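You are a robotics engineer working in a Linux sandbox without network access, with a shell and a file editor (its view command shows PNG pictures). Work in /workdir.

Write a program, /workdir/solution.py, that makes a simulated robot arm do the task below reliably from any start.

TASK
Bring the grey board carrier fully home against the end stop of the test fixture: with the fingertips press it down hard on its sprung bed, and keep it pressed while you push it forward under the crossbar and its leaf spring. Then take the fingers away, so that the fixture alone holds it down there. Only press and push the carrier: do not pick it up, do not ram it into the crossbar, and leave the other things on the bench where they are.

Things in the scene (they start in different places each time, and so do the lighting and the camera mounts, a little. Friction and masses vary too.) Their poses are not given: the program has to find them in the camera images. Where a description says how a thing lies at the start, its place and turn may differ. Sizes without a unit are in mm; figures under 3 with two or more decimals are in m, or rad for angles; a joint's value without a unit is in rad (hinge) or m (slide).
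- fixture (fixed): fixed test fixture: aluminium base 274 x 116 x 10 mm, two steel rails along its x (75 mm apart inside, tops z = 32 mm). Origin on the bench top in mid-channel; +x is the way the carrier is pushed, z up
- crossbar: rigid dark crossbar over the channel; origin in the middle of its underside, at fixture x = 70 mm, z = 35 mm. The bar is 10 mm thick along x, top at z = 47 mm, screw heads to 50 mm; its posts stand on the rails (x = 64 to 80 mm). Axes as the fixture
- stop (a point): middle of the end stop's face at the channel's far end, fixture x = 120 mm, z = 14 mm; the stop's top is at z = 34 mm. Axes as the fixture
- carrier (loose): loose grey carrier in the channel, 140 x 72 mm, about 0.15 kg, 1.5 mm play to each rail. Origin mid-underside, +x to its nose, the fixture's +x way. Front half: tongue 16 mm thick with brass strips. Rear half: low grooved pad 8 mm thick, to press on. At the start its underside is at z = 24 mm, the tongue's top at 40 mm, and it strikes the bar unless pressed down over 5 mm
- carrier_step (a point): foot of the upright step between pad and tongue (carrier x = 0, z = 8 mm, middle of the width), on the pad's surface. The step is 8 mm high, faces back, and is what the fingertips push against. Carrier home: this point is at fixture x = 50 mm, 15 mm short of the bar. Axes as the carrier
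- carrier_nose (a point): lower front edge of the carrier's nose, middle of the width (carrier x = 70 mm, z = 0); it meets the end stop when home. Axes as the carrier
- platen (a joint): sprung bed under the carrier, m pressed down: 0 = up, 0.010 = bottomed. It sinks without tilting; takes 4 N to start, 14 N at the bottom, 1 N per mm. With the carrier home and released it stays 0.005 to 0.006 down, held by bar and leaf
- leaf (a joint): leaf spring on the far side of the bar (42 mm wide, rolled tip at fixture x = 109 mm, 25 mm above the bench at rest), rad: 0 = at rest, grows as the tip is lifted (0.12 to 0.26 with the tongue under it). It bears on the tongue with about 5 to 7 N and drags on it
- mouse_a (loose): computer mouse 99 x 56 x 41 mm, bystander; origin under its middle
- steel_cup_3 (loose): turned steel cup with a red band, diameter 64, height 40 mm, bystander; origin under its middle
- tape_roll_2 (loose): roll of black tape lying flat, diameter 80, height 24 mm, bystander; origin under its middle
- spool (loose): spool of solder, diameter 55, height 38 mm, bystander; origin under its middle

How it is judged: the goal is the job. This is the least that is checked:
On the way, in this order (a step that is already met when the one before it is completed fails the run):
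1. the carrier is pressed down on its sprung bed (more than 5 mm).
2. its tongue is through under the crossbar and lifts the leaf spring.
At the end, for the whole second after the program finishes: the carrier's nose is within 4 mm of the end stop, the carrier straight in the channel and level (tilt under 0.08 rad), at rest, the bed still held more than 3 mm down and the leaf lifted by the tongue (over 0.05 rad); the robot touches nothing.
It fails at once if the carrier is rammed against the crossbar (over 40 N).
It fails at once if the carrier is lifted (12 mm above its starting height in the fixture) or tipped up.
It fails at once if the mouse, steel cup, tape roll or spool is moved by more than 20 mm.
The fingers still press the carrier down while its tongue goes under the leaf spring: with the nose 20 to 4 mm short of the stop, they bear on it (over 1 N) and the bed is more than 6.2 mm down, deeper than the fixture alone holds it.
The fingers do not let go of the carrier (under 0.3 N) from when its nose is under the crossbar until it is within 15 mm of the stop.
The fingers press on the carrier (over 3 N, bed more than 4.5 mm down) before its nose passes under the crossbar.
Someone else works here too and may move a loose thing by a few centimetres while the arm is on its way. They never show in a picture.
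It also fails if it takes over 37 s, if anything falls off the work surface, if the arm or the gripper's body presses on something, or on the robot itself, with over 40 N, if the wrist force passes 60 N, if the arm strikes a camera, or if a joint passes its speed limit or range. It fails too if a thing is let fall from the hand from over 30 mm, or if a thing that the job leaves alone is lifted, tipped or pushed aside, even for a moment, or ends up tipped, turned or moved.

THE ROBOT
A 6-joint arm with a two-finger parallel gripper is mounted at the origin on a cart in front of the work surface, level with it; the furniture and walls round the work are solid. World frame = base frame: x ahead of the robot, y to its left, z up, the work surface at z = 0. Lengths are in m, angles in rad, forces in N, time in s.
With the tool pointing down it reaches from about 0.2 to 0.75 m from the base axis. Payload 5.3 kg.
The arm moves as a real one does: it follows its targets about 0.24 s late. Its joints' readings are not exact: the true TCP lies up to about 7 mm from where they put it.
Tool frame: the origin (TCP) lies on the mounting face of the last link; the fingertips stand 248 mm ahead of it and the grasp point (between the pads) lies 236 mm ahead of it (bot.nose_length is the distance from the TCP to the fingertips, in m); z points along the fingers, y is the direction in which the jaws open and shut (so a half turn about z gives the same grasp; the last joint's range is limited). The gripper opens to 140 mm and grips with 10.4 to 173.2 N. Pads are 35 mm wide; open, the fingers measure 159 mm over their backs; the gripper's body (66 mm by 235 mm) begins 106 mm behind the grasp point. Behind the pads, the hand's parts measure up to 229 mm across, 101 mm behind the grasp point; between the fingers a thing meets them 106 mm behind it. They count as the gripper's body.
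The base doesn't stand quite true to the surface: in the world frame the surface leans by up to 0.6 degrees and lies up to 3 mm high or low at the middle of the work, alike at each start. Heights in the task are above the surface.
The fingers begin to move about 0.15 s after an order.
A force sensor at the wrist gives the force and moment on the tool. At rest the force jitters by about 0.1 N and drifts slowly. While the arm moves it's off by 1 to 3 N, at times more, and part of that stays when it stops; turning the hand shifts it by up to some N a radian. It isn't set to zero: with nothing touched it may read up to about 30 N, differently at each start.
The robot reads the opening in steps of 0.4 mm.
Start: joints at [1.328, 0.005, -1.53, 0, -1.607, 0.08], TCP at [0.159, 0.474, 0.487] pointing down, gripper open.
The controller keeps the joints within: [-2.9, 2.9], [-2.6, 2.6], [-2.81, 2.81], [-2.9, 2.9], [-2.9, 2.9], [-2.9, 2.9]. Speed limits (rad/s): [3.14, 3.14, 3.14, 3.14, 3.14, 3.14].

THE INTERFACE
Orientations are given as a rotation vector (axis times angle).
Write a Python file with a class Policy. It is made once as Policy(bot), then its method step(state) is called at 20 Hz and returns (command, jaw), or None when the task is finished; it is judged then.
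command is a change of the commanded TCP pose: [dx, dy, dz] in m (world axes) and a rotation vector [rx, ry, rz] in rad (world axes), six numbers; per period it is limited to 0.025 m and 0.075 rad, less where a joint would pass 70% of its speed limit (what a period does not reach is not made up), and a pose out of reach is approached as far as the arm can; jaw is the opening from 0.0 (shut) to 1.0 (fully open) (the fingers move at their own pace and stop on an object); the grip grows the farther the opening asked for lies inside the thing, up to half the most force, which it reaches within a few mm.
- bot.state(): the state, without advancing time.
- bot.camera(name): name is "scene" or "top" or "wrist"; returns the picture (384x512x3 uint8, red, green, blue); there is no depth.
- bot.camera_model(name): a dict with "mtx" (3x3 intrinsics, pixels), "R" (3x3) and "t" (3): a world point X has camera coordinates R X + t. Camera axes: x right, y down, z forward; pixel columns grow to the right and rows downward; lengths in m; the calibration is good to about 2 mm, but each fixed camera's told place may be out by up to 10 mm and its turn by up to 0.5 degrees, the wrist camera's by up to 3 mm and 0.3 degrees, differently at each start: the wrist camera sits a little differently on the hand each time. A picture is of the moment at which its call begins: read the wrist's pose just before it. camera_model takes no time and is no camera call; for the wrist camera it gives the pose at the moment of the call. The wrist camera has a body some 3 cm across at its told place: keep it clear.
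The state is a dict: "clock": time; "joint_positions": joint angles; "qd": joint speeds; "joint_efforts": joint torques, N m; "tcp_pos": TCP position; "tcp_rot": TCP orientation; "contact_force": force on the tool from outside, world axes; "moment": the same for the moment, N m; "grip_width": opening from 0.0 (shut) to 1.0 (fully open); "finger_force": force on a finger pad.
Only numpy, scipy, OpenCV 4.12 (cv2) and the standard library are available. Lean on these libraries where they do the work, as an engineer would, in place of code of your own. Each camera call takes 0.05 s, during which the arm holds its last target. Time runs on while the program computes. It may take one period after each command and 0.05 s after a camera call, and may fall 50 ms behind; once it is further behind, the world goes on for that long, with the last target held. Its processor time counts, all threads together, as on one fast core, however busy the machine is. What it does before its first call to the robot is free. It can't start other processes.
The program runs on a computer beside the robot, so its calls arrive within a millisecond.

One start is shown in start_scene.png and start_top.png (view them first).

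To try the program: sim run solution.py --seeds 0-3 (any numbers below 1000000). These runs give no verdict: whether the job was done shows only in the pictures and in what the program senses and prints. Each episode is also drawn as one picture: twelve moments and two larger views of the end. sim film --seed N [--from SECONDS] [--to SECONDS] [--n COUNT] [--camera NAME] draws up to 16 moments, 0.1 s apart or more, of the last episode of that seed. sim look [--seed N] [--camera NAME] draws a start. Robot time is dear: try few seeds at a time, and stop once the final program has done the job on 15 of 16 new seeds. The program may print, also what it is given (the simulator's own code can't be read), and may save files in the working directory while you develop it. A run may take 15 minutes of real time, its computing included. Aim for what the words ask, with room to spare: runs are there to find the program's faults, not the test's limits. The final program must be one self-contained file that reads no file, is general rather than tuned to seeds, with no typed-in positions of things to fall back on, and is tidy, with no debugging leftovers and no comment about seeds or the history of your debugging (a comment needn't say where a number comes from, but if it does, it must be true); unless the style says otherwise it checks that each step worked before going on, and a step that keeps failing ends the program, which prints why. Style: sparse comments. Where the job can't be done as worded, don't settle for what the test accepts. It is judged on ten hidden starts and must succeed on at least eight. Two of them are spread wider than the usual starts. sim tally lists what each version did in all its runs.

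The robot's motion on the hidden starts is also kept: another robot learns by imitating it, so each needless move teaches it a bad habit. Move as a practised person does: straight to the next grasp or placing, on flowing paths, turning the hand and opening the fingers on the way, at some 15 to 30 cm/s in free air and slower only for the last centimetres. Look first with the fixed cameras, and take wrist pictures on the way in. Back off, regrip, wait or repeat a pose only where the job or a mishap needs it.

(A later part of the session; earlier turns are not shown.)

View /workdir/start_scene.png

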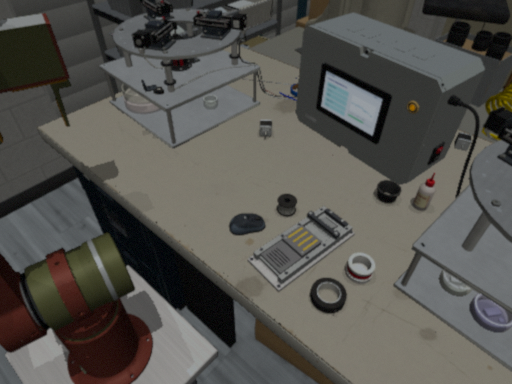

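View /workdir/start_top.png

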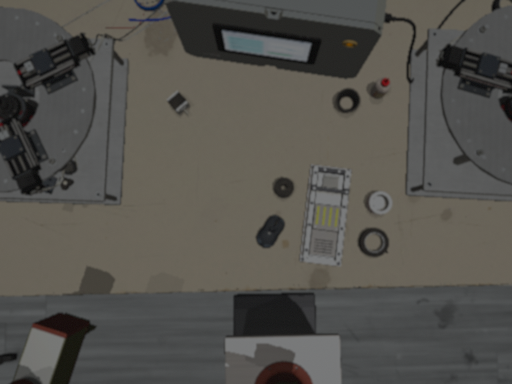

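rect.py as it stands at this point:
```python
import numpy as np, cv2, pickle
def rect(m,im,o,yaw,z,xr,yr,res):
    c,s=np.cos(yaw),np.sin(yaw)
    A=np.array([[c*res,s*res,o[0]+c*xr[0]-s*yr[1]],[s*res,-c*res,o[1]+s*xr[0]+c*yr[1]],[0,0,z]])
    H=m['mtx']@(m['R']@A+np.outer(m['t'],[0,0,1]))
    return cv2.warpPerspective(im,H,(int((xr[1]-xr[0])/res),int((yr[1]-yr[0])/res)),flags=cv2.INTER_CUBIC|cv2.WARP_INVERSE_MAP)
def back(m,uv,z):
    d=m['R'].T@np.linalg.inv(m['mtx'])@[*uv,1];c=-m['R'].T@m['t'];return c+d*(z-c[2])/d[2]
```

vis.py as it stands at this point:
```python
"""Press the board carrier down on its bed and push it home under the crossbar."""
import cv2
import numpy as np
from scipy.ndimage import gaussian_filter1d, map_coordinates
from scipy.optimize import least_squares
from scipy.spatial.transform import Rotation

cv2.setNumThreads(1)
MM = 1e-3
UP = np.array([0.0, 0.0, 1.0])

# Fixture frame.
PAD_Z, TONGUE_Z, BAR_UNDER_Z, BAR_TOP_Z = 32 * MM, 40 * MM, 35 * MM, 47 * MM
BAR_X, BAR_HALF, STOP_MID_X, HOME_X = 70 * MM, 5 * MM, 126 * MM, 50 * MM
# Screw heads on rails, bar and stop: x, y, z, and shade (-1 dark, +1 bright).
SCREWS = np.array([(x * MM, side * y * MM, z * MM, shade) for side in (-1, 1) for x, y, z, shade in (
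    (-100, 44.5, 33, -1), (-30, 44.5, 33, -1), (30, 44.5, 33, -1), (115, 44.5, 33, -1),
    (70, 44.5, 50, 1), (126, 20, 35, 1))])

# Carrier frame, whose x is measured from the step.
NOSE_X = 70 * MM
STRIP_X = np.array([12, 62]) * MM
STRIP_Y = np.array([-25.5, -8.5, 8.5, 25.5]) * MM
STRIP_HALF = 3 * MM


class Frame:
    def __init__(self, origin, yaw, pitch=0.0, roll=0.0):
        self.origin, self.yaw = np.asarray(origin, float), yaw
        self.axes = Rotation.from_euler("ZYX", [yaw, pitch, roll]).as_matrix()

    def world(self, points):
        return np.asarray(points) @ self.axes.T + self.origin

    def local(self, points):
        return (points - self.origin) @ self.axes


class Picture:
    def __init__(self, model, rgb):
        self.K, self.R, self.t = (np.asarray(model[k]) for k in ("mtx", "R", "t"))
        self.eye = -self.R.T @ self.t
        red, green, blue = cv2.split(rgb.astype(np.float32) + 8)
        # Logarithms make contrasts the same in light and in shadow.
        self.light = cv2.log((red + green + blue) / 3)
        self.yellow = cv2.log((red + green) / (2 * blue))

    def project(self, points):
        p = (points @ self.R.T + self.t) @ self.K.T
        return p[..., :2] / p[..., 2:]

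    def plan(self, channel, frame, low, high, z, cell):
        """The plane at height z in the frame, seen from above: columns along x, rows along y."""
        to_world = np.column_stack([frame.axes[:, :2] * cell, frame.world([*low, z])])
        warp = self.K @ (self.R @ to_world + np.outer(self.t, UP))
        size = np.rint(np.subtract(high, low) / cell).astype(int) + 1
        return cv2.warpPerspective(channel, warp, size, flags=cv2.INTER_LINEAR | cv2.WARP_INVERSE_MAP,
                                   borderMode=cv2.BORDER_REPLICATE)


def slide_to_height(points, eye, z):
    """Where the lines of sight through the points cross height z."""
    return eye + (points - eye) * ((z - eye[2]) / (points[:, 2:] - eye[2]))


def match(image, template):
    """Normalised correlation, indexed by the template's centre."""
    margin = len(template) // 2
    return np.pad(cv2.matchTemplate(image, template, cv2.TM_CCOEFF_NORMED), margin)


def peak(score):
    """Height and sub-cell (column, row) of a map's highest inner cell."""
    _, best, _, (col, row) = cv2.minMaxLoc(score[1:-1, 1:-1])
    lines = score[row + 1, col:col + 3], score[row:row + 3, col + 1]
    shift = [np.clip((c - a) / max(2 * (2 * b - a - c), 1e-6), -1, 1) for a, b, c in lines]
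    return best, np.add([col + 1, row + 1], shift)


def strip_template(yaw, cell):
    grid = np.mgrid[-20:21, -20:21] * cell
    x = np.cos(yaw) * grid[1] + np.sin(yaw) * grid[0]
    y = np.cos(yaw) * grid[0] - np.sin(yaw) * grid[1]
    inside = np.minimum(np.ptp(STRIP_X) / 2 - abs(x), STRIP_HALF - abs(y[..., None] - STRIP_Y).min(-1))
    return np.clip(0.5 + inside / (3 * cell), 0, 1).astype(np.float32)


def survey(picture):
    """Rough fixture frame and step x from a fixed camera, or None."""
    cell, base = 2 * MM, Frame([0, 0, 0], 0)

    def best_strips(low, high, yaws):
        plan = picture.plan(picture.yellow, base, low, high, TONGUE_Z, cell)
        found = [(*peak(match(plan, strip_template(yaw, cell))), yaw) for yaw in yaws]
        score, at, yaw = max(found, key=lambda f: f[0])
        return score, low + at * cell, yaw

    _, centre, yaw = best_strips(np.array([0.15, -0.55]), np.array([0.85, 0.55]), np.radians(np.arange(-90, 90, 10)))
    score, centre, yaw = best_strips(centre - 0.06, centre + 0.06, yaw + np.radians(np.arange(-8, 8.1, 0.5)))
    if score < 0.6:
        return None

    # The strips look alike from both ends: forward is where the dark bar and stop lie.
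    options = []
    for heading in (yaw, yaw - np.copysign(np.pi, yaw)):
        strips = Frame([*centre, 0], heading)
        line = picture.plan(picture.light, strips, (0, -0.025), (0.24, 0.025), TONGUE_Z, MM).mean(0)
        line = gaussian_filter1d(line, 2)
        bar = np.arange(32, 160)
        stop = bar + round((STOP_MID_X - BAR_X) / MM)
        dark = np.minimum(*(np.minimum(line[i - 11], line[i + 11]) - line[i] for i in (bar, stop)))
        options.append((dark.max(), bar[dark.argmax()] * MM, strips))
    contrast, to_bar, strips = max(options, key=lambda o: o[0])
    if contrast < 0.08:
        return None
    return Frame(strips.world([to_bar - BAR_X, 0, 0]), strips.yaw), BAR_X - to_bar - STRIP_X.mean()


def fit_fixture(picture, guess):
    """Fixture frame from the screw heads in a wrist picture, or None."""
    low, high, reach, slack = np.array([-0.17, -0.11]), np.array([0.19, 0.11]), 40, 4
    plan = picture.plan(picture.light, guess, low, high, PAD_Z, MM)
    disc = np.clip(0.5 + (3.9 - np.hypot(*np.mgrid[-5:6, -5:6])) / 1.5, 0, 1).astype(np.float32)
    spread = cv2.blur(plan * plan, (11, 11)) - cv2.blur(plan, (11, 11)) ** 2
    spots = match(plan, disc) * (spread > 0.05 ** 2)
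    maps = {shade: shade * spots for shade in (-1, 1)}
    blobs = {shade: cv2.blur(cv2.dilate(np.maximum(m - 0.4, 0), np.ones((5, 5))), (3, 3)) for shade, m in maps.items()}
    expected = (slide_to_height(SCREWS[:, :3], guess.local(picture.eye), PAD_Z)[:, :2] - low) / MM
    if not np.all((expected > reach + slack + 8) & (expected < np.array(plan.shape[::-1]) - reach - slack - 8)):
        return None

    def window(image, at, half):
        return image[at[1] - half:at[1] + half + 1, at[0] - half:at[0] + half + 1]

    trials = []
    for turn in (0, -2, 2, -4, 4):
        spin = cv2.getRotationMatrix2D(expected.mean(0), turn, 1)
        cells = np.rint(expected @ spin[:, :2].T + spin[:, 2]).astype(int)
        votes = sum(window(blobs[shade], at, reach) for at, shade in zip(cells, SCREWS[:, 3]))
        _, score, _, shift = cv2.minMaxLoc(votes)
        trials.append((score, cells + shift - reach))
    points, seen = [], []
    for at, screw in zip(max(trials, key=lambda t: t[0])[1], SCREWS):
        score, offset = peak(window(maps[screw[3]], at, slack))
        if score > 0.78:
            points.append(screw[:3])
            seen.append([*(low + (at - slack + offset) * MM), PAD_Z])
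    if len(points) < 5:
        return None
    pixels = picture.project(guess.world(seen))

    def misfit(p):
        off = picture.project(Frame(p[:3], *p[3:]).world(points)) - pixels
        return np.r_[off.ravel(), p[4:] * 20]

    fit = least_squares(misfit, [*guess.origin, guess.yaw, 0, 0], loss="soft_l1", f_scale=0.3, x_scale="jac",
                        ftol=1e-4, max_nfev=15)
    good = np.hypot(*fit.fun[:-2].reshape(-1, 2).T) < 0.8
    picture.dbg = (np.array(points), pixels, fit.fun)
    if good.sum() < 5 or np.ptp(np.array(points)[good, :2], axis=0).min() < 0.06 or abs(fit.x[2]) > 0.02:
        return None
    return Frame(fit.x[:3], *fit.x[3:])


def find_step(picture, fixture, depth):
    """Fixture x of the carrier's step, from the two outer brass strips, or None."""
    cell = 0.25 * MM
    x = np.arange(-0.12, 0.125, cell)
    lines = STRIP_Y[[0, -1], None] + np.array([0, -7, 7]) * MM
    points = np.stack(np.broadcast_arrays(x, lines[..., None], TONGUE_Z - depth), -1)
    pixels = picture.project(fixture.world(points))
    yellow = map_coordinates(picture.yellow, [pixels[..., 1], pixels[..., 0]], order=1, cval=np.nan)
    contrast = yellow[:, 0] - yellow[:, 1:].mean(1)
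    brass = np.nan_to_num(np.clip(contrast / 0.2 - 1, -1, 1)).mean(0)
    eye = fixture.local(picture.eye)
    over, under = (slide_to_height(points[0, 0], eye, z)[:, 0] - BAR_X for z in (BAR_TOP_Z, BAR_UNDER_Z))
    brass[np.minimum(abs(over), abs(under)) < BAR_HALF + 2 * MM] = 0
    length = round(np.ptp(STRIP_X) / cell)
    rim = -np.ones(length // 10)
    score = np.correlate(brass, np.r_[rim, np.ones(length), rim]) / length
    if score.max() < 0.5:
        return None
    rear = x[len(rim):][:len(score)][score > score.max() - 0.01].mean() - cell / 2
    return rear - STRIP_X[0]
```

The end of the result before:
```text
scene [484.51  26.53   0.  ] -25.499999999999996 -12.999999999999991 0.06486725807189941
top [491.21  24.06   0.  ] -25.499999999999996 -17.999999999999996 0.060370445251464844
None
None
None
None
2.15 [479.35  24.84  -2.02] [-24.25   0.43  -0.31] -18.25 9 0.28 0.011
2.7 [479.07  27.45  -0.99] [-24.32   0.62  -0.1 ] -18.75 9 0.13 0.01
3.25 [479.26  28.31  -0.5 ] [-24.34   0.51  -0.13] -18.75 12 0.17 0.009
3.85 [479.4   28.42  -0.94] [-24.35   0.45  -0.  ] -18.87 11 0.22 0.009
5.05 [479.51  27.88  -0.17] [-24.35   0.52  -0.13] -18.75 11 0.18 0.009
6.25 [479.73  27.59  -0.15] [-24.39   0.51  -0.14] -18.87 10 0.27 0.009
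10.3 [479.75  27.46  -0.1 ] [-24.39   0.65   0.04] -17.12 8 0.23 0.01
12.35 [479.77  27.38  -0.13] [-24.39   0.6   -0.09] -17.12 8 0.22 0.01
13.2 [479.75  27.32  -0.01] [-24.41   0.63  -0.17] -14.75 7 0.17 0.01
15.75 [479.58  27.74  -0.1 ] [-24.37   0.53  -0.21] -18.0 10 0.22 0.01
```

```bash
cd /workdir; cat > ctl.py <<'E'


class Mishap(Exception):
    pass


def ease(u):
    u = np.clip(u, 0, 1)
    return u * u * (3 - 2 * u)


def capped(vector, limit):
    return vector * min(1, limit / max(np.linalg.norm(vector), 1e-12))


def bed_model(heights, forces):
    """Fit the bed's spring law to a descent: height of first touch, and the force reading in free air."""
    touch = np.arange(heights.min() - MM, heights[:3].min(), 0.1 * MM)
    if not len(touch):
        return None, None
    depth = touch[:, None] - heights
    rest = forces - BED_PRELOAD * np.clip(depth / (0.6 * MM) + 1, 0, 1) - BED_RATE * np.maximum(depth, 0)
    best = rest.var(1).argmin()
    return touch[best], rest[best].mean()


class Policy:
    def __init__(self, bot):
        self.bot = bot
        self.state = bot.state()
        self.tcp_target = np.array(self.state["tcp_pos"])
        self.rot_target = Rotation.from_rotvec(self.state["tcp_rot"])
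        self.jaw = self.state["grip_width"]
        self.clock, self.dt = self.state["clock"], PERIOD
        self.looked = self.seen = -np.inf
        self.fixture = self.step_x = self.pad_offset = self.zero = None
        self.script = self.run()

    def step(self, state):
        self.state = state
        return next(self.script, None)

    @property
    def tip(self):
        return self.state["tcp_pos"] + Rotation.from_rotvec(self.state["tcp_rot"]).apply(UP * self.bot.nose_length)

    @property
    def tip_target(self):
        return self.tcp_target + self.rot_target.apply(UP * self.bot.nose_length)

    @property
    def force(self):
        return (self.state["contact_force"] - self.zero) @ self.fixture.axes

    def move(self, tip, rotation=None):
        """Command the fingertips to a world point for one period."""
        rotation = self.rot_target if rotation is None else rotation
        turn = capped((rotation * self.rot_target.inv()).as_rotvec(), 0.074)
        self.rot_target = Rotation.from_rotvec(turn) * self.rot_target
        shift = capped(tip - self.tip_target, 0.0249)
        self.tcp_target = self.tcp_target + shift
        yield np.r_[shift, turn], self.jaw
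        self.tick()

    def tick(self):
        self.dt = np.clip(self.state["clock"] - self.clock, 0, 2 * PERIOD)
        self.clock = self.state["clock"]

    def picture(self, name):
        return Picture(self.bot.camera_model(name), self.bot.camera(name))

    def look(self, interval, depth=0.0, refit=True):
        """Take a wrist picture if one is due; true if it showed the carrier."""
        if self.clock - self.looked < interval:
            return False
        self.looked = self.clock
        picture = self.picture("wrist")
        fixture = fit_fixture(picture, self.fixture)
        step_x = find_step(picture, fixture, depth) if fixture else None
        self.note(picture, fixture, step_x)
        if step_x is None:
            return False
        self.step_x, self.seen = step_x, self.clock
        if refit:
            self.fixture = fixture
        return True

    def note(self, *a):
        pass

    def run(self):
        if not self.find_fixture():
            print("Stopped: neither fixed camera shows the fixture with its carrier.")
            return
        for _ in range(ATTEMPTS):
            try:
                yield from self.approach()
                yield from self.press()
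                yield from self.push()
                yield from self.withdraw()
                self.check_home()
                return
            except Mishap as mishap:
                print(f"Attempt failed: {mishap}.")
                yield from self.withdraw()
            if self.clock > LAST_START:
                break
        print("Stopped: the carrier could not be brought home.")

    def find_fixture(self):
        for name in ("top", "scene"):
            found = survey(self.picture(name))
            if found:
                self.fixture, self.step_x = found
                return True
        return False

    def landing(self, height):
        return self.fixture.world([self.step_x - STEP_GAP - FINGER_HALF, 0, PAD_Z + height])

    def approach(self):
        """One curve to just above the pad, bent on the way by what the wrist camera sees."""
        start, rot_start = self.tip_target, self.rot_target
        yaw_start = np.arctan2(*rot_start.apply([1, 0, 0])[1::-1])
        goal = aim = self.landing(HOVER)
        yaw = self.fixture.yaw
        span = np.linalg.norm(goal - start)
        curve = BPoly(np.array([start, start + (goal - start) * [0.45, 0.45, 0.1],
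                                goal + UP * min(0.15, span / 3), goal])[:, None], [0, 1])
        knots = curve(np.linspace(0, 1, 200))
        arc = np.r_[0, np.cumsum(np.linalg.norm(np.diff(knots, axis=0), axis=1))]
        path = make_interp_spline(arc, knots, k=1)
        bend, bend_rate, done, speed, began = np.zeros(3), np.zeros(3), 0.0, 0.0, self.clock
        self.jaw = 0.0
        while True:
            left = arc[-1] - done
            if left < 0.22:
                self.look(0.19)
                self.state = self.bot.state()
                self.clock, self.dt = self.state["clock"], min(self.dt + self.state["clock"] - self.clock, 2 * PERIOD)
            aim = self.landing(HOVER)
            for _ in range(round(self.dt / 0.01)):
                bend_rate += 0.01 * (64 * (aim - goal - bend) - 16 * bend_rate)
                bend += 0.01 * bend_rate
                yaw += 0.05 * (self.fixture.yaw - yaw)
            ready = self.clock - self.seen < 0.5 and np.linalg.norm(aim - goal - bend) < 1.5 * MM
            if left <= 0 and ready:
                return
            if self.clock - began > arc[-1] / CRUISE + 4:
                raise Mishap("the wrist camera gives no steady view of the carrier")
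            speed = min(speed + 0.6 * self.dt, CRUISE, np.sqrt(ready * PRESS_SPEED ** 2 + 2 * BRAKE * left))
            done = min(done + speed * self.dt, arc[-1])
            turned = ease(done / (0.8 * arc[-1]))
            spin = Rotation.from_rotvec(UP * turned * (yaw - yaw_start))
            upright = Rotation.from_euler("ZX", [yaw_start, np.pi])
            level = Rotation.from_rotvec(turned * (upright * rot_start.inv()).as_rotvec())
            yield from self.move(path(done) + bend * ease(2 * done / arc[-1]), spin * level * rot_start)

    def press(self):
        """Down onto the pad until the bed is nearly bottomed."""
        target = self.fixture.local(self.tip_target)
        held = self.step_x + NOSE_X > BAR_X and self.pad_offset is not None
        heights, readings, began = [], [], self.clock
        pad_z = self.pad_offset if held else None
        while self.clock - began < 4:
            height = self.fixture.local(self.tip)[2]
            if height < PAD_Z + 18 * MM or not heights:
                heights.append(height)
                readings.append(self.state["contact_force"])
            self.zero = np.median(readings[:5], axis=0)
            if not held and len(heights) > 5 and self.force[2] > 3:
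                pad_z, _ = bed_model(np.array(heights), np.array(readings) @ self.fixture.axes[:, 2])
            if self.force[2] > 3 and height > PAD_Z + 5 * MM:
                raise Mishap("the fingers met something above the pad")
            if self.force[2] > 22:
                raise Mishap("the carrier does not sink")
            floor = PAD_Z - 15 * MM if pad_z is None else pad_z - PRESS_DEPTH
            if pad_z is not None and pad_z - height > PRESS_DEPTH - 1.5 * MM and self.force[2] > 3:
                self.pad_offset = pad_z
                self.zero = np.median([r for r, h in zip(readings, heights) if h > pad_z + MM][-6:], axis=0)
                return
            target[2] += np.clip(floor - 0.7 * MM - target[2], -PRESS_SPEED * self.dt, PRESS_SPEED * self.dt)
            yield from self.move(self.fixture.world(target))
        raise Mishap("the fingers did not find the pad")

    def push(self):
        """Along the channel at constant depth until the nose meets the stop."""
        target = self.fixture.local(self.tip_target)
        lane, level = target[1], self.pad_offset - PRESS_DEPTH
        lead = self.step_x - self.fixture.local(self.tip)[0]
        speed, began, drag = 0.0, self.clock, []
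        while self.clock - began < 8:
            tip, force = self.fixture.local(self.tip), self.force
            left = HOME_X - tip[0] - lead
            if left > 1.5 * MM:
                drag.append(-force[0])
            if left < 2 * MM and -force[0] > np.median(drag[-6:] or [0]) + SEAT_FORCE:
                return
            if -force[0] > MAX_PUSH:
                if left < 2 * MM:
                    return
                raise Mishap(f"the carrier jammed {left / MM:.0f} mm short of the stop")
            if self.look(0.29, PRESS_DEPTH, refit=False):
                lead = self.step_x - tip[0]
            if force[2] > 17:
                level += 3 * MM * self.dt
            to_go = HOME_X - lead - target[0]
            speed = min(speed + 0.15 * self.dt, PUSH_SPEED, np.sqrt(SEAT_SPEED ** 2 + 0.2 * max(to_go - 3 * MM, 0)))
            target += self.dt * np.array([speed, lane - tip[1], 1.5 * (level - tip[2])])
            yield from self.move(self.fixture.world(target))
        raise Mishap("the carrier did not reach the stop")

    def withdraw(self):
        """Take the push off the step, then lift the fingers clear."""
        start, tip = self.fixture.local(self.tip_target), self.fixture.local(self.tip)
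        end = np.array([tip[0] - 1.5 * MM, tip[1], max(tip[2], PAD_Z + 0.06)])
        if end[2] - tip[2] < 0.02:
            return
        began = self.clock
        while self.clock - began < 1.3:
            t = self.clock - began + PERIOD
            share = ease([t / 0.1, t / 0.3, (t - 0.2) / 0.9])
            yield from self.move(self.fixture.world(start + share * (end - start)))

    def check_home(self):
        if not any(self.look(0, HELD_DEPTH) for _ in range(3)):
            raise Mishap("the carrier is not in view after the push")
        short = HOME_X - self.step_x
        if short > 2.5 * MM:
            raise Mishap(f"the carrier rests {short / MM:.1f} mm short of the stop")
        print(f"Carrier home: nose {short / MM:.1f} mm from the stop.")
E
python3 - <<'E'
s=open('vis.py').read()
s=s.replace("from scipy.ndimage","from scipy.interpolate import BPoly, make_interp_spline\nfrom scipy.ndimage")
s=s.replace("    picture.dbg = (np.array(points), pixels, fit.fun)\n","")
s=s.replace("STRIP_HALF = 3 * MM\n","""STRIP_HALF = 3 * MM

# The preload is the bed's 4 N less the carrier's weight.
BED_PRELOAD, BED_RATE = 2.5, 1 / MM
PRESS_DEPTH, HELD_DEPTH = 8.5 * MM, 5.5 * MM
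FINGER_HALF, STEP_GAP, HOVER = 17.5 * MM, 5 * MM, 14 * MM
CRUISE, PRESS_SPEED, PUSH_SPEED, SEAT_SPEED, BRAKE = 0.24, 0.022, 0.05, 0.01, 0.3
SEAT_FORCE, MAX_PUSH = 6.0, 28.0
PERIOD, ATTEMPTS, LAST_START = 0.05, 3, 26.0
""")
open('solution.py','w').write(s+open('ctl.py').read())
E
cat > logger.py <<'E'

import pickle as _pk, time as _tm
_Base=Policy
class Policy(_Base):
    def __init__(s,bot):
        s.L=[];s.P=[];s.N=[];s.ph='start'
        super().__init__(bot)
    def picture(s,name):
        st=s.bot.state();m=s.bot.camera_model(name);im=s.bot.camera(name)
        s.P.append((name,s.ph,st,m,im));return Picture(m,im)
    def step(s,st):
        r=super().step(st)
        g=s.script.gi_yieldfrom;s.ph=g.__name__ if g else 'end'
        s.L.append(dict(ph=s.ph,st=st,cmd=s.tip_target,step=s.step_x,pad=s.pad_offset,zero=s.zero,fix=s.fixture and (s.fixture.origin,s.fixture.axes,s.fixture.yaw)))
        if r is None:
            n='d/r_%d.pkl'%(_tm.time()*1000);_pk.dump((s.L,s.P),open(n,'wb'));print(n)
        return r
E
cat > dev.sh <<'E'
cat solution.py logger.py > dev.py; sim run dev.py --seeds $1
E
cat > show.py <<'E'
import sys,pickle
from solution import *
np.set_printoptions(precision=1,suppress=True,linewidth=200,formatter={'float':lambda v:'%6.1f'%v})
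L,P=pickle.load(open(sys.argv[1],'rb'));k=int(sys.argv[2]) if len(sys.argv)>2 else 2
l=[l for l in L if l['ph']=='push'];l=l[0] if l else L[-1]
o,A,yaw=l['fix'];z=l['zero'];print('pad',l['pad'],o*1e3,np.degrees(Rotation.from_matrix(A).as_euler('ZYX')))
tip=lambda st:st['tcp_pos']+Rotation.from_rotvec(st['tcp_rot']).apply([0,0,.248])
pv=None
for i,l in enumerate(L):
    st=l['st'];t=tip(st);v=0 if pv is None else np.linalg.norm(t-pv[0])/(st['clock']-pv[1]);pv=(t,st['clock'])
    if i%k==0:print(l['ph'][:5].ljust(5),'%5.2f'%st['clock'],(l['cmd']-o)@A*1e3,(t-o)@A*1e3,'v%4d'%(v*1e3),(st['contact_force']-z)@A,'%.1f'%(l['step']*1e3))
F=Frame(o,yaw)
for n,ph,st,m,im in P:
    if n!='wrist':continue
    p=Picture(m,im);g=fit_fixture(p,F)
    s=g and find_step(p,g,{'push':.0085,'withdraw':.0055}.get(ph,0))
    print(ph,'%.2f'%st['clock'],g and ((g.origin-o)@A*1e3,g.local(tip(st))*1e3),s and round(s*1e3,1))
E
bash dev.sh 0; python3 show.py $(ls d/r_* | tail -1) 1
```

```text
seed 0: ran (9.75 s)
  peaks (forces smoothed over 0.04 s; joint_speed as a share of its limit): {'wrist_N': 33.1, 'joint_speed': 0.22}
  printed:
    Carrier home: nose -1.3 mm from the stop.
    d/r_1799221167972.pkl
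seed 0 drawn, picture: /workdir/pics/film_3_0.png
1 run
pad 0.03133908891835678 [ 479.6   27.6   -0.3] [ -24.4    0.5   -0.1]
appro  0.00 [-477.5  272.7  234.6] [-478.8  273.5  234.7] v   0 [  -1.5    1.2    0.4] -18.0
appro  0.10 [-469.8  268.1  233.9] [-478.8  273.5  234.7] v   0 [  -1.5    1.0    0.4] -18.0
appro  0.15 [-464.7  265.0  233.5] [-478.8  273.5  234.7] v   0 [  -1.6    1.2    0.3] -18.0
appro  0.20 [-458.3  261.1  232.9] [-478.6  273.5  234.8] v   3 [  -3.4    1.4   -1.4] -18.0
appro  0.25 [-450.7  256.5  232.2] [-477.2  273.3  235.5] v  32 [  -2.8    2.6    0.8] -18.0
appro  0.30 [-441.7  251.0  231.4] [-474.4  271.7  235.7] v  65 [  -3.2    1.9    1.2] -18.0
appro  0.35 [-431.5  244.8  230.5] [-470.3  268.9  235.3] v  99 [  -3.4    3.5    1.4] -18.0
appro  0.40 [-421.2  238.6  229.6] [-464.9  265.3  234.7] v 129 [  -3.6    1.5    1.2] -18.0
appro  0.45 [-411.0  232.4  228.6] [-458.4  261.0  234.0] v 156 [  -2.2    2.2    1.3] -18.0
appro  0.50 [-400.8  226.3  227.6] [-450.9  256.5  233.3] v 176 [  -2.5    1.5    0.9] -18.0
appro  0.55 [-390.5  220.1  226.6] [-442.6  251.8  232.5] v 190 [  -2.5    2.1   -1.3] -18.0
appro  0.60 [-380.3  213.9  225.5] [-433.7  246.6  231.8] v 206 [  -2.9    0.8    0.3] -18.0
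appro  0.65 [-370.1  207.7  224.4] [-424.4  241.1  231.0] v 216 [  -2.9    2.6    0.5] -18.0
appro  0.70 [-359.9  201.5  223.3] [-414.7  235.5  230.2] v 223 [  -2.8    0.7    0.5] -18.0
appro  0.75 [-349.7  195.3  222.1] [-404.9  229.7  229.3] v 228 [  -3.1   -0.8    1.5] -18.0
appro  0.80 [-339.4  189.1  220.9] [-395.0  223.7  228.4] v 232 [  -2.5    1.3   -0.5] -18.0
appro  0.85 [-329.2  183.0  219.6] [-384.9  217.7  227.4] v 234 [  -0.6   -0.0    0.7] -18.0
appro  0.90 [-319.0  176.8  218.3] [-374.8  211.7  226.3] v 236 [  -1.8   -0.0   -0.1] -18.0
appro  0.95 [-308.8  170.6  216.9] [-364.7  205.6  225.2] v 237 [  -1.5   -0.2   -0.7] -18.0
appro  1.00 [-298.6  164.4  215.4] [-354.6  199.5  224.1] v 238 [  -1.0    1.6   -0.7] -18.0
appro  1.05 [-288.5  158.3  213.8] [-344.4  193.3  222.9] v 238 [  -1.3    1.5    0.9] -18.0
appro  1.10 [-278.3  152.1  212.2] [-334.2  187.2  221.6] v 238 [  -0.9    1.2   -0.0] -18.0
appro  1.15 [-268.1  146.0  210.5] [-324.1  181.1  220.2] v 238 [  -0.3    1.7    0.3] -18.0
appro  1.20 [-258.0  139.9  208.7] [-313.9  174.9  218.9] v 239 [  -0.3    3.0   -0.2] -18.0
appro  1.25 [-247.8  133.7  206.7] [-303.8  168.8  217.4] v 239 [  -1.3    1.1    0.4] -18.0
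appro  1.30 [-237.7  127.6  204.7] [-293.6  162.7  215.9] v 238 [  -2.2    0.1   -0.1] -18.0
appro  1.35 [-227.6  121.5  202.6] [-283.5  156.5  214.2] v 239 [  -1.9    2.0   -1.8] -18.0
appro  1.40 [-217.5  115.4  200.3] [-273.4  150.4  212.5] v 238 [  -1.4    2.9   -0.3] -18.0
appro  1.45 [-207.5  109.3  197.9] [-263.3  144.3  210.7] v 238 [  -0.0   -0.6    0.3] -18.0
appro  1.50 [-197.4  103.3  195.3] [-253.2  138.2  208.8] v 238 [  -0.6    2.4    0.3] -18.0
appro  1.55 [-187.4   97.2  192.6] [-243.1  132.1  206.8] v 238 [  -1.1    1.7    0.8] -18.0
appro  1.60 [-177.5   91.2  189.6] [-233.1  126.1  204.7] v 238 [  -0.9    2.1    1.0] -18.0
appro  1.65 [-167.6   85.2  186.5] [-223.0  120.0  202.5] v 238 [  -0.5    1.9    2.0] -18.0
appro  1.70 [-157.7   79.3  183.2] [-213.0  113.9  200.2] v 238 [  -0.2    0.9   -0.1] -18.0
appro  1.75 [-140.6   66.5  175.4] [-203.0  108.0  198.1] v 236 [  -0.7    1.7   -0.3] -18.2
appro  1.85 [-132.6   60.1  171.0] [-183.8   96.5  194.6] v 225 [   0.9    0.2    0.4] -18.2
appro  1.90 [-124.5   53.8  166.3] [-175.0   91.2  192.6] v 211 [   0.1    0.9    1.2] -18.2
appro  1.95 [-108.3   41.8  156.0] [-165.6   85.2  189.6] v 228 [   1.6    1.4    0.2] -18.4
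appro  2.05 [-100.1   36.2  150.2] [-148.0   72.8  182.4] v 227 [   1.6    1.0    0.5] -18.4
appro  2.10 [ -92.0   30.8  144.0] [-139.9   67.0  178.7] v 212 [  -1.0    0.5    2.2] -18.4
appro  2.15 [ -76.5   20.8  129.9] [-131.3   60.9  174.2] v 229 [  -1.3    0.8    0.1] -18.6
appro  2.25 [ -69.2   16.3  121.8] [-114.5   48.9  164.2] v 229 [   0.7    0.1    1.3] -18.6
appro  2.30 [ -62.8   12.4  113.5] [-106.7   43.5  159.1] v 214 [  -1.2    1.3    2.3] -18.6
appro  2.35 [ -52.6    6.3   96.3] [ -98.4   38.1  153.0] v 232 [   0.1    0.2    0.6] -18.5
appro  2.45 [ -49.1    4.3   88.4] [ -82.8   27.8  139.3] v 231 [  -0.1    0.5   -0.4] -18.5
appro  2.50 [ -46.5    2.7   80.8] [ -76.0   23.4  132.4] v 211 [  -0.5   -0.5    1.0] -18.5
appro  2.55 [ -43.1    0.9   66.7] [ -69.3   19.4  124.6] v 220 [   0.4   -0.3    0.7] -18.7
appro  2.65 [ -42.3    0.4   61.0] [ -58.5   12.4  108.6] v 206 [   1.1   -0.3   -0.1] -18.7
appro  2.70 [ -41.8    0.2   56.2] [ -54.3    9.8  101.3] v 176 [  -0.0    0.5   -0.2] -18.7
appro  2.75 [ -41.4    0.0   48.0] [ -50.7    7.6   93.7] v 173 [   0.7    1.0   -0.9] -18.9
appro  2.85 [ -41.4    0.0   45.9] [ -45.8    4.5   79.5] v 153 [   1.0   -1.0    0.4] -18.9
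appro  2.90 [ -41.4    0.0   45.7] [ -44.1    3.5   73.3] v 130 [   1.1   -0.5    0.8] -18.9
press  2.95 [ -41.4    0.0   43.5] [ -43.0    2.7   67.2] v 125 [   0.8    0.3    0.3] -18.9
press  3.05 [ -41.4    0.0   42.4] [ -42.1    1.5   57.3] v  99 [   0.4   -0.7    0.1] -18.9
press  3.10 [ -41.4    0.0   41.3] [ -41.9    1.1   53.9] v  69 [   0.2    0.9    0.2] -18.9
press  3.15 [ -41.4    0.0   40.2] [ -41.7    0.9   51.0] v  57 [   0.3    0.1   -0.5] -18.9
press  3.20 [ -41.4    0.0   39.1] [ -41.6    0.8   48.7] v  47 [  -0.1   -0.4    0.1] -18.9
press  3.25 [ -41.4    0.0   38.0] [ -41.5    0.7   46.6] v  40 [   0.3   -0.1    0.5] -18.9
press  3.30 [ -41.4    0.0   36.9] [ -41.5    0.6   44.9] v  35 [   0.1   -0.1   -0.1] -18.9
press  3.35 [ -41.4    0.0   35.8] [ -41.4    0.5   43.3] v  31 [   0.0   -0.5    0.5] -18.9
press  3.40 [ -41.4    0.0   34.7] [ -41.4    0.5   41.9] v  28 [  -0.2   -0.3    0.5] -18.9
press  3.45 [ -41.4    0.0   33.6] [ -41.4    0.5   40.6] v  26 [  -0.3   -0.0    0.6] -18.9
press  3.50 [ -41.4    0.0   32.5] [ -41.4    0.4   39.3] v  24 [  -0.0    0.5    0.1] -18.9
press  3.55 [ -41.4    0.0   31.4] [ -41.4    0.4   38.1] v  24 [   0.3   -0.1   -0.0] -18.9
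press  3.60 [ -41.4    0.0   30.3] [ -41.4    0.4   36.9] v  23 [  -0.4    0.0   -0.2] -18.9
press  3.65 [ -41.4    0.0   29.2] [ -41.4    0.4   35.8] v  22 [  -0.2   -0.1    0.0] -18.9
press  3.70 [ -41.4    0.0   28.1] [ -41.4    0.4   34.7] v  22 [  -0.0   -0.1    0.4] -18.9
press  3.75 [ -41.4    0.0   27.0] [ -41.4    0.3   33.5] v  22 [  -0.0    0.2   -0.1] -18.9
press  3.80 [ -41.4    0.0   25.9] [ -41.4    0.3   32.4] v  22 [   0.2   -0.1    0.5] -18.9
press  3.85 [ -41.4    0.0   24.8] [ -41.4    0.3   31.4] v  21 [  -0.2   -0.2    2.8] -18.9
press  3.90 [ -41.4    0.0   23.7] [ -41.4    0.3   30.4] v  19 [  -0.5   -0.6    3.1] -18.9
press  3.95 [ -41.4    0.0   22.6] [ -41.4    0.3   29.4] v  20 [  -1.2   -0.2    4.3] -18.9
press  4.00 [ -41.4    0.0   22.1] [ -41.3    0.3   28.3] v  20 [  -2.2   -0.4    5.4] -18.9
press  4.05 [ -41.4    0.0   22.1] [ -41.2    0.2   27.3] v  20 [  -2.2    0.6    6.5] -18.9
press  4.10 [ -41.4    0.0   22.1] [ -41.2    0.2   26.3] v  19 [  -2.5    0.4    7.4] -18.9
press  4.15 [ -41.4    0.0   22.1] [ -41.2    0.2   25.5] v  16 [  -2.9    0.5    8.1] -18.9
press  4.20 [ -41.4    0.0   22.1] [ -41.2    0.2   24.8] v  13 [  -2.8    0.5    9.0] -18.9
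press  4.25 [ -41.4    0.0   22.1] [ -41.2    0.2   24.4] v   9 [  -2.9    0.3    9.5] -18.9
push   4.30 [ -41.1    0.0   22.0] [ -41.2    0.2   24.0] v   6 [  -3.1    0.3    9.7] -18.9
push   4.40 [ -38.8    0.0   21.9] [ -41.1    0.2   23.6] v   4 [  -3.8    0.1   10.0] -18.9
push   4.45 [ -37.3   -0.0   21.8] [ -41.1    0.2   23.5] v   2 [  -3.7    0.2    9.9] -18.9
push   4.50 [ -35.4   -0.0   21.8] [ -41.1    0.2   23.3] v   5 [  -3.8    1.1   10.7] -18.9
push   4.55 [ -33.2   -0.0   21.8] [ -41.0    0.0   22.7] v  12 [  -3.2    2.9   11.1] -18.9
push   4.60 [ -30.7    0.0   21.9] [ -40.8   -0.3   21.9] v  18 [  -2.5    3.9   12.1] -18.2
push   4.70 [ -25.7    0.1   22.1] [ -39.3   -0.8   21.4] v  15 [ -10.8    0.8   32.0] -18.2
push   4.75 [ -23.2    0.1   22.3] [ -38.2   -0.8   21.4] v  23 [ -11.0    0.1   32.2] -18.2
push   4.80 [ -20.7    0.2   22.4] [ -36.6   -0.8   21.5] v  31 [ -11.3    0.2   31.1] -18.2
push   4.85 [ -18.2    0.2   22.6] [ -34.5   -0.8   21.5] v  41 [ -10.2   -0.3   30.1] -18.2
push   4.90 [ -15.7    0.3   22.7] [ -32.2   -0.8   21.5] v  46 [  -9.8    0.1   29.7] -9.6
push   5.00 [ -10.7    0.3   23.1] [ -27.4   -0.8   21.6] v  47 [  -8.9   -0.0   28.0] -9.6
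push   5.05 [  -8.2    0.4   23.3] [ -25.3   -0.8   21.6] v  42 [  -9.5   -0.2   27.4] -9.6
push   5.10 [  -5.7    0.4   23.5] [ -23.0   -0.7   21.7] v  45 [ -10.0   -0.2   25.5] -9.6
push   5.15 [  -3.2    0.5   23.7] [ -20.4   -0.7   21.7] v  52 [  -9.5   -0.9   23.6] -9.6
push   5.20 [  -0.7    0.5   23.9] [ -17.7   -0.6   21.8] v  54 [  -7.7   -0.7   22.4] 4.3
push   5.30 [   4.3    0.5   24.4] [ -12.4   -0.5   21.8] v  52 [  -6.3    0.1   20.1] 4.3
push   5.35 [   6.8    0.6   24.6] [ -10.2   -0.5   21.9] v  45 [  -6.9    0.3   20.3] 4.3
push   5.40 [   9.3    0.6   24.9] [  -7.8   -0.4   21.9] v  47 [  -7.2    0.3   17.0] 4.3
push   5.45 [  11.8    0.6   25.1] [  -5.0   -0.3   22.0] v  54 [  -5.8   -0.2   16.1] 4.3
push   5.50 [  14.3    0.6   25.3] [  -2.2   -0.2   22.0] v  56 [  -5.3   -0.7   13.8] 20.4
push   5.60 [  18.9    0.6   25.8] [   3.2   -0.0   22.1] v  54 [  -4.3   -0.2   12.1] 20.4
push   5.65 [  20.6    0.6   26.0] [   5.6    0.1   22.2] v  47 [  -4.9   -0.2   12.2] 20.4
push   5.70 [  22.1    0.6   26.2] [   7.9    0.1   22.2] v  45 [  -6.1   -0.3   10.3] 20.4
push   5.75 [  23.3    0.6   26.4] [  10.5    0.2   22.2] v  51 [  -5.1   -0.4    9.8] 20.4
push   5.80 [  24.8    0.6   26.6] [  13.1    0.4   22.3] v  53 [  -3.8    0.1    7.7] 28.9
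push   5.90 [  28.6    0.6   27.0] [  16.3   -0.0   22.4] v  32 [  -6.8   -0.0    8.2] 28.9
push   5.95 [  29.8    0.6   27.2] [  17.7   -0.1   22.5] v  28 [  -6.6    0.6    7.8] 28.9
push   6.00 [  30.8    0.6   27.4] [  19.2   -0.2   22.6] v  30 [  -7.0    1.0    7.8] 28.9
push   6.05 [  31.5    0.6   27.6] [  21.0   -0.2   22.8] v  35 [  -7.2    0.2    7.1] 28.9
push   6.10 [  32.2    0.7   27.7] [  22.7   -0.2   22.9] v  35 [  -6.9    0.8    6.9] 37.8
push   6.20 [  33.2    0.7   28.0] [  25.7   -0.2   23.3] v  29 [  -6.6    0.1    6.6] 37.8
push   6.25 [  33.7    0.7   28.1] [  26.8   -0.2   23.4] v  22 [  -6.4   -0.3    6.0] 37.8
push   6.30 [  34.2    0.7   28.3] [  27.9   -0.2   23.6] v  22 [  -5.6   -0.6    5.6] 37.8
push   6.35 [  34.7    0.7   28.4] [  28.9   -0.2   23.8] v  19 [  -5.5    0.1    5.8] 37.8
push   6.40 [  35.2    0.7   28.4] [  29.7   -0.1   23.9] v  16 [  -5.4   -0.0    4.9] 44.4
push   6.50 [  36.2    0.7   28.6] [  31.0   -0.1   24.2] v  13 [  -5.6    0.0    4.8] 44.4
push   6.55 [  36.7    0.8   28.6] [  31.5   -0.1   24.3] v  10 [  -5.5   -0.3    4.7] 44.4
push   6.60 [  37.2    0.8   28.7] [  32.1   -0.1   24.4] v  10 [  -5.4   -0.1    4.6] 44.4
push   6.65 [  37.7    0.8   28.7] [  32.6   -0.1   24.4] v  10 [  -5.2    0.1    4.4] 44.4
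push   6.70 [  38.2    0.8   28.8] [  33.2   -0.1   24.5] v  11 [  -5.0    0.4    4.7] 48.5
push   6.80 [  39.2    0.8   28.9] [  34.2   -0.1   24.6] v  10 [  -5.5    0.0    4.3] 48.5
push   6.85 [  39.7    0.8   28.9] [  34.7   -0.1   24.7] v   8 [  -5.0    0.2    4.4] 48.5
push   6.90 [  40.2    0.8   28.9] [  35.1   -0.1   24.7] v   9 [  -5.7   -0.1    4.8] 48.5
push   6.95 [  40.7    0.8   28.9] [  35.6   -0.1   24.8] v  10 [  -5.6    0.1    4.5] 48.5
push   7.00 [  41.2    0.8   29.0] [  35.9   -0.1   24.8] v   6 [  -8.7    2.2    5.0] 51.5
withd  7.10 [  37.8    0.7   29.0] [  36.0   -0.2   24.6] v   1 [ -12.6    3.6    6.5] 51.5
withd  7.15 [  34.5    0.6   29.0] [  36.0   -0.2   24.6] v   1 [ -13.6    3.8    6.4] 51.5
withd  7.20 [  34.5    0.3   29.0] [  36.0   -0.2   24.5] v   1 [ -13.2    3.7    6.0] 51.5
withd  7.25 [  34.5    0.1   29.0] [  36.0   -0.2   24.5] v   0 [ -13.2    3.6    6.0] 51.5
withd  7.30 [  34.5   -0.1   29.5] [  36.0   -0.2   24.5] v   0 [ -13.0    3.8    6.2] 51.5
withd  7.35 [  34.5   -0.2   31.1] [  36.0   -0.2   24.5] v   0 [ -13.0    4.0    6.4] 51.5
withd  7.40 [  34.5   -0.2   33.6] [  36.0   -0.2   24.5] v   0 [ -12.8    3.9    7.0] 51.5
withd  7.45 [  34.5   -0.2   36.9] [  36.0   -0.3   24.5] v   1 [  -7.2    4.8    2.3] 51.5
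withd  7.50 [  34.5   -0.2   40.9] [  36.0   -0.3   24.8] v   5 [  -7.3    3.4    1.0] 51.5
withd  7.55 [  34.5   -0.2   45.3] [  36.0   -0.3   25.4] v  12 [  -4.5    4.1    0.5] 51.5
withd  7.60 [  34.5   -0.2   50.1] [  35.8   -0.6   26.4] v  20 [   1.2    0.6   -0.2] 51.5
withd  7.65 [  34.5   -0.2   55.2] [  34.4   -1.4   27.9] v  43 [   0.2   -0.2   -0.3] 51.5
withd  7.70 [  34.5   -0.2   60.5] [  32.6   -2.4   30.3] v  63 [  -1.2   -0.2   -1.8] 51.5
withd  7.75 [  34.5   -0.2   65.7] [  32.2   -2.7   34.3] v  80 [  -1.4   -0.3   -0.4] 51.5
withd  7.80 [  34.5   -0.2   70.8] [  32.6   -2.4   39.4] v 102 [  -0.2    0.8   -0.0] 51.5
withd  7.85 [  34.5   -0.2   75.7] [  33.2   -2.0   45.1] v 114 [   0.5    0.5    0.4] 51.5
withd  7.90 [  34.5   -0.2   80.1] [  33.9   -1.6   50.8] v 116 [  -0.4    1.0    0.9] 51.5
withd  7.95 [  34.5   -0.2   84.0] [  34.4   -1.3   56.6] v 115 [  -0.5    0.3    0.9] 51.5
withd  8.00 [  34.5   -0.2   87.3] [  34.7   -1.1   62.1] v 111 [  -0.6   -0.4    0.5] 51.5
withd  8.05 [  34.5   -0.2   89.8] [  35.0   -0.9   67.4] v 105 [  -0.4    0.6   -0.3] 51.5
withd  8.10 [  34.5   -0.2   91.4] [  35.2   -0.8   72.3] v  98 [   0.1    0.4    1.1] 51.5
withd  8.15 [  34.5   -0.2   92.0] [  35.3   -0.7   76.8] v  89 [  -0.6   -0.7    0.6] 51.5
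withd  8.20 [  34.5   -0.2   92.0] [  35.3   -0.7   80.7] v  78 [  -0.8    0.1    1.0] 51.5
withd  8.25 [  34.5   -0.2   92.0] [  35.4   -0.7   84.0] v  65 [   0.4   -0.4    1.1] 51.5
withd  8.30 [  34.5   -0.2   92.0] [  35.3   -0.7   86.5] v  50 [   0.5    0.1    0.9] 51.5
withd  8.35 [  34.5   -0.2   92.0] [  35.3   -0.7   88.4] v  36 [  -0.2   -0.8    1.3] 51.5
end    8.40 [  34.5   -0.2   92.0] [  35.2   -0.7   89.6] v  25 [  -0.0   -0.2    0.9] 51.3
approach 1.75 (array([   0.6,   -2.1,   -1.8]), array([-203.9,  110.0,  199.7])) -18.2
approach 1.95 (array([   0.1,   -1.1,   -1.4]), array([-166.0,   86.6,  190.7])) -18.4
approach 2.15 (array([  -0.1,   -0.4,   -1.1]), array([-131.0,   61.4,  175.4])) -18.5
approach 2.35 (array([  -0.3,   -0.1,   -0.7]), array([ -98.1,   37.8,  153.8])) -18.5
approach 2.55 (array([  -0.3,    0.1,   -0.4]), array([ -69.3,   19.3,  124.9])) -18.7
approach 2.75 (array([  -0.1,    0.1,   -0.1]), array([ -50.5,    7.6,   93.8])) -18.7
approach 2.95 (array([   0.0,   -0.0,    0.1]), array([ -43.0,    2.7,   67.1])) -18.9
press 4.30 (array([   0.3,   -0.2,    0.2]), array([ -41.4,    0.5,   23.8])) -17.7
push 4.60 (array([   0.2,   -0.2,    0.1]), array([ -41.0,   -0.1,   21.7])) -18.2
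push 4.90 (array([   0.2,   -0.1,    0.2]), array([ -32.4,   -0.7,   21.3])) -9.6
push 5.20 (array([   0.2,   -0.2,    0.4]), array([ -17.9,   -0.5,   21.4])) 4.3
push 5.50 (array([   0.2,   -0.2,    0.5]), array([  -2.4,   -0.0,   21.5])) 20.4
push 5.80 (array([   0.1,   -0.2,    0.7]), array([  12.9,    0.5,   21.7])) 28.9
push 6.10 (array([   0.1,   -0.1,    0.7]), array([  22.6,   -0.1,   22.3])) 37.8
push 6.40 (array([  -0.1,   -0.1,    1.1]), array([  29.6,   -0.0,   23.2])) 44.4
push 6.70 (array([  -0.1,   -0.0,    1.1]), array([  33.0,   -0.0,   23.8])) 48.5
push 7.00 (array([  -0.1,   -0.1,    1.0]), array([  35.8,    0.0,   24.0])) 51.6
withdraw 8.40 (array([  -0.5,    0.2,    0.7]), array([  35.0,   -0.9,   89.2])) 51.3
```

View /workdir/pics/film_3_0.png

```bash
cd /workdir; python3 -c "
from rect import *
import glob
from solution import *
L,P=pickle.load(open(sorted(glob.glob('d/r_*'))[-1],'rb'))
o,A,y=L[-1]['fix']
cv2.imwrite('z.png',np.vstack([rect(P[i][3],P[i][4],o,y,.032,(-.0,.15),(-.05,.05),.00015) for i in (-2,-1)])[...,::-1])
for l in L[80:150:3]: print(l['ph'],l['st']['joint_positions'].round(4),l['st']['joint_efforts'].round(1))
"
```

View /workdir/z.png

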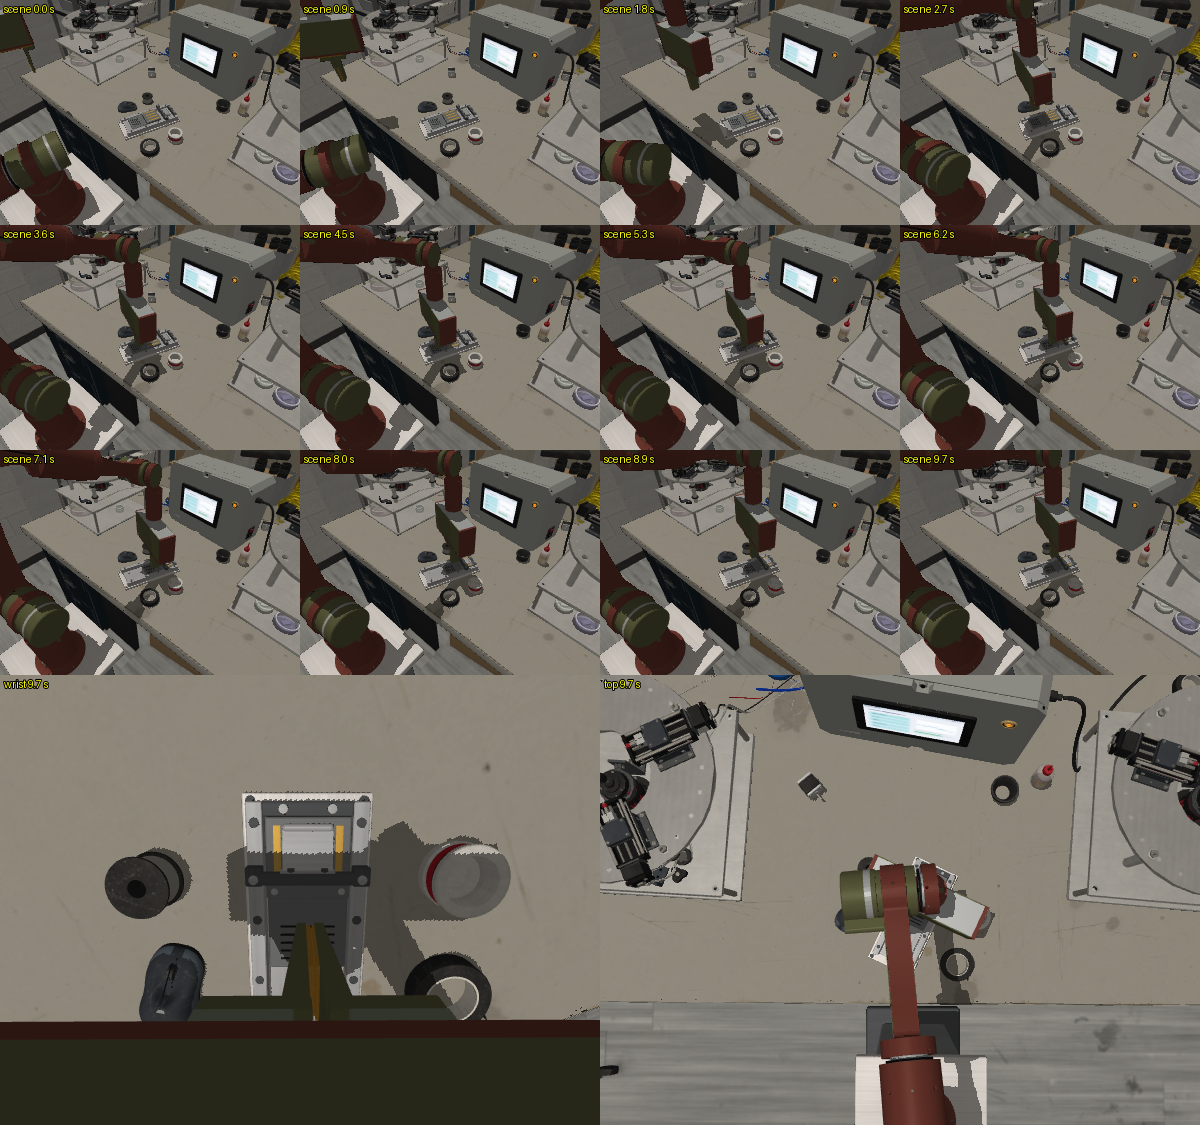

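```text
push [ 1.9130e-01 -3.3800e-02 -2.0122e+00 -4.0000e-04 -1.1622e+00  6.1650e-01] [-8.7 -4.8 14.  -5.8  5.6 -0.8]
push [ 1.8970e-01 -3.0000e-02 -2.0122e+00 -3.0000e-04 -1.1602e+00  6.1430e-01] [-10.3  -3.   27.9  -5.8   4.3  -0.8]
push [ 1.8340e-01 -1.9800e-02 -2.0031e+00 -3.0000e-04 -1.1601e+00  6.0730e-01] [-11.4   3.3  28.5  -5.8   4.9  -0.8]
push [ 1.7190e-01  6.0000e-04 -1.9828e+00 -3.0000e-04 -1.1601e+00  5.9600e-01] [-10.   -0.4  28.6  -5.8   4.4  -0.8]
push [ 1.6360e-01  1.5800e-02 -1.9674e+00 -3.0000e-04 -1.1600e+00  5.8780e-01] [-10.1  -1.1  30.4  -5.8   3.6  -0.8]
push [ 1.5190e-01  3.7700e-02 -1.9448e+00 -3.0000e-04 -1.1600e+00  5.7640e-01] [-9.7 -3.7 31.9 -5.7  2.  -0.8]
push [ 1.4330e-01  5.4400e-02 -1.9273e+00 -4.0000e-04 -1.1599e+00  5.6790e-01] [-9.2 -6.5 33.6 -5.7  0.2 -0.8]
push [ 1.326e-01  7.540e-02 -1.905e+00 -3.000e-04 -1.160e+00  5.574e-01] [-9.6 -8.7 36.6 -5.7 -2.2 -0.8]
push [ 1.233e-01  9.450e-02 -1.884e+00 -3.000e-04 -1.163e+00  5.478e-01] [ -9.7 -11.8  37.3  -5.7  -1.8  -0.7]
push [ 1.1810e-01  1.0510e-01 -1.8718e+00 -3.0000e-04 -1.1655e+00  5.4250e-01] [ -9.7 -11.9  38.1  -5.7  -1.7  -0.8]
push [ 1.1210e-01  1.1710e-01 -1.8573e+00 -3.0000e-04 -1.1679e+00  5.3660e-01] [ -9.3 -13.1  38.   -5.7  -2.   -0.8]
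push [ 1.0930e-01  1.2250e-01 -1.8503e+00 -3.0000e-04 -1.1690e+00  5.3390e-01] [ -9.1 -13.5  37.8  -5.7  -2.3  -0.8]
push [ 1.0690e-01  1.2740e-01 -1.8441e+00 -3.0000e-04 -1.1706e+00  5.3160e-01] [ -9.2 -13.7  38.3  -5.7  -2.3  -0.8]
push [ 1.0480e-01  1.3190e-01 -1.8385e+00 -3.0000e-04 -1.1717e+00  5.2950e-01] [ -9.1 -14.2  38.2  -5.7  -2.3  -0.7]
push [ 1.0340e-01  1.3490e-01 -1.8348e+00 -3.0000e-04 -1.1724e+00  5.2810e-01] [ -9.2 -14.3  38.4  -5.7  -2.3  -0.8]
withdraw [ 0.1026  0.1392 -1.8305 -0.     -1.1756  0.526 ] [-12.8 -15.1  40.4  -5.7  -0.3  -0.7]
withdraw [ 0.1026  0.1395 -1.8303 -0.     -1.1758  0.5259] [ -4.7 -39.9  24.1  -5.7  -0.   -0.1]
withdraw [ 1.0260e-01  1.3910e-01 -1.8307e+00 -1.0000e-04 -1.1756e+00  5.2590e-01] [ -3.6 -50.6  17.3  -5.7  -0.6   0.5]
withdraw [ 1.0250e-01  1.3530e-01 -1.8309e+00 -4.0000e-04 -1.1781e+00  5.2590e-01] [ -3.4 -52.7  27.9  -5.7  -4.9   0.7]
withdraw [ 1.0260e-01  1.2380e-01 -1.8264e+00 -4.0000e-04 -1.2000e+00  5.2750e-01] [ -1.1 -52.5  40.   -5.8  -4.2   0.8]
withdraw [ 1.0260e-01  1.0830e-01 -1.8079e+00 -4.0000e-04 -1.2288e+00  5.2840e-01] [  1.1 -49.9  38.2  -6.   -4.4   0.8]
withdraw [ 1.0260e-01  9.4400e-02 -1.7877e+00 -4.0000e-04 -1.2593e+00  5.2880e-01] [  3.3 -48.8  38.1  -6.1  -4.3   0.7]
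withdraw [ 1.0260e-01  8.4300e-02 -1.7705e+00 -4.0000e-04 -1.2853e+00  5.2900e-01] [  5.5 -47.9  37.7  -6.2  -4.1   0.8]
withdraw [ 1.0250e-01  7.9000e-02 -1.7602e+00 -4.0000e-04 -1.3008e+00  5.2910e-01] [  7.6 -47.8  37.8  -6.3  -4.    0.7]
```

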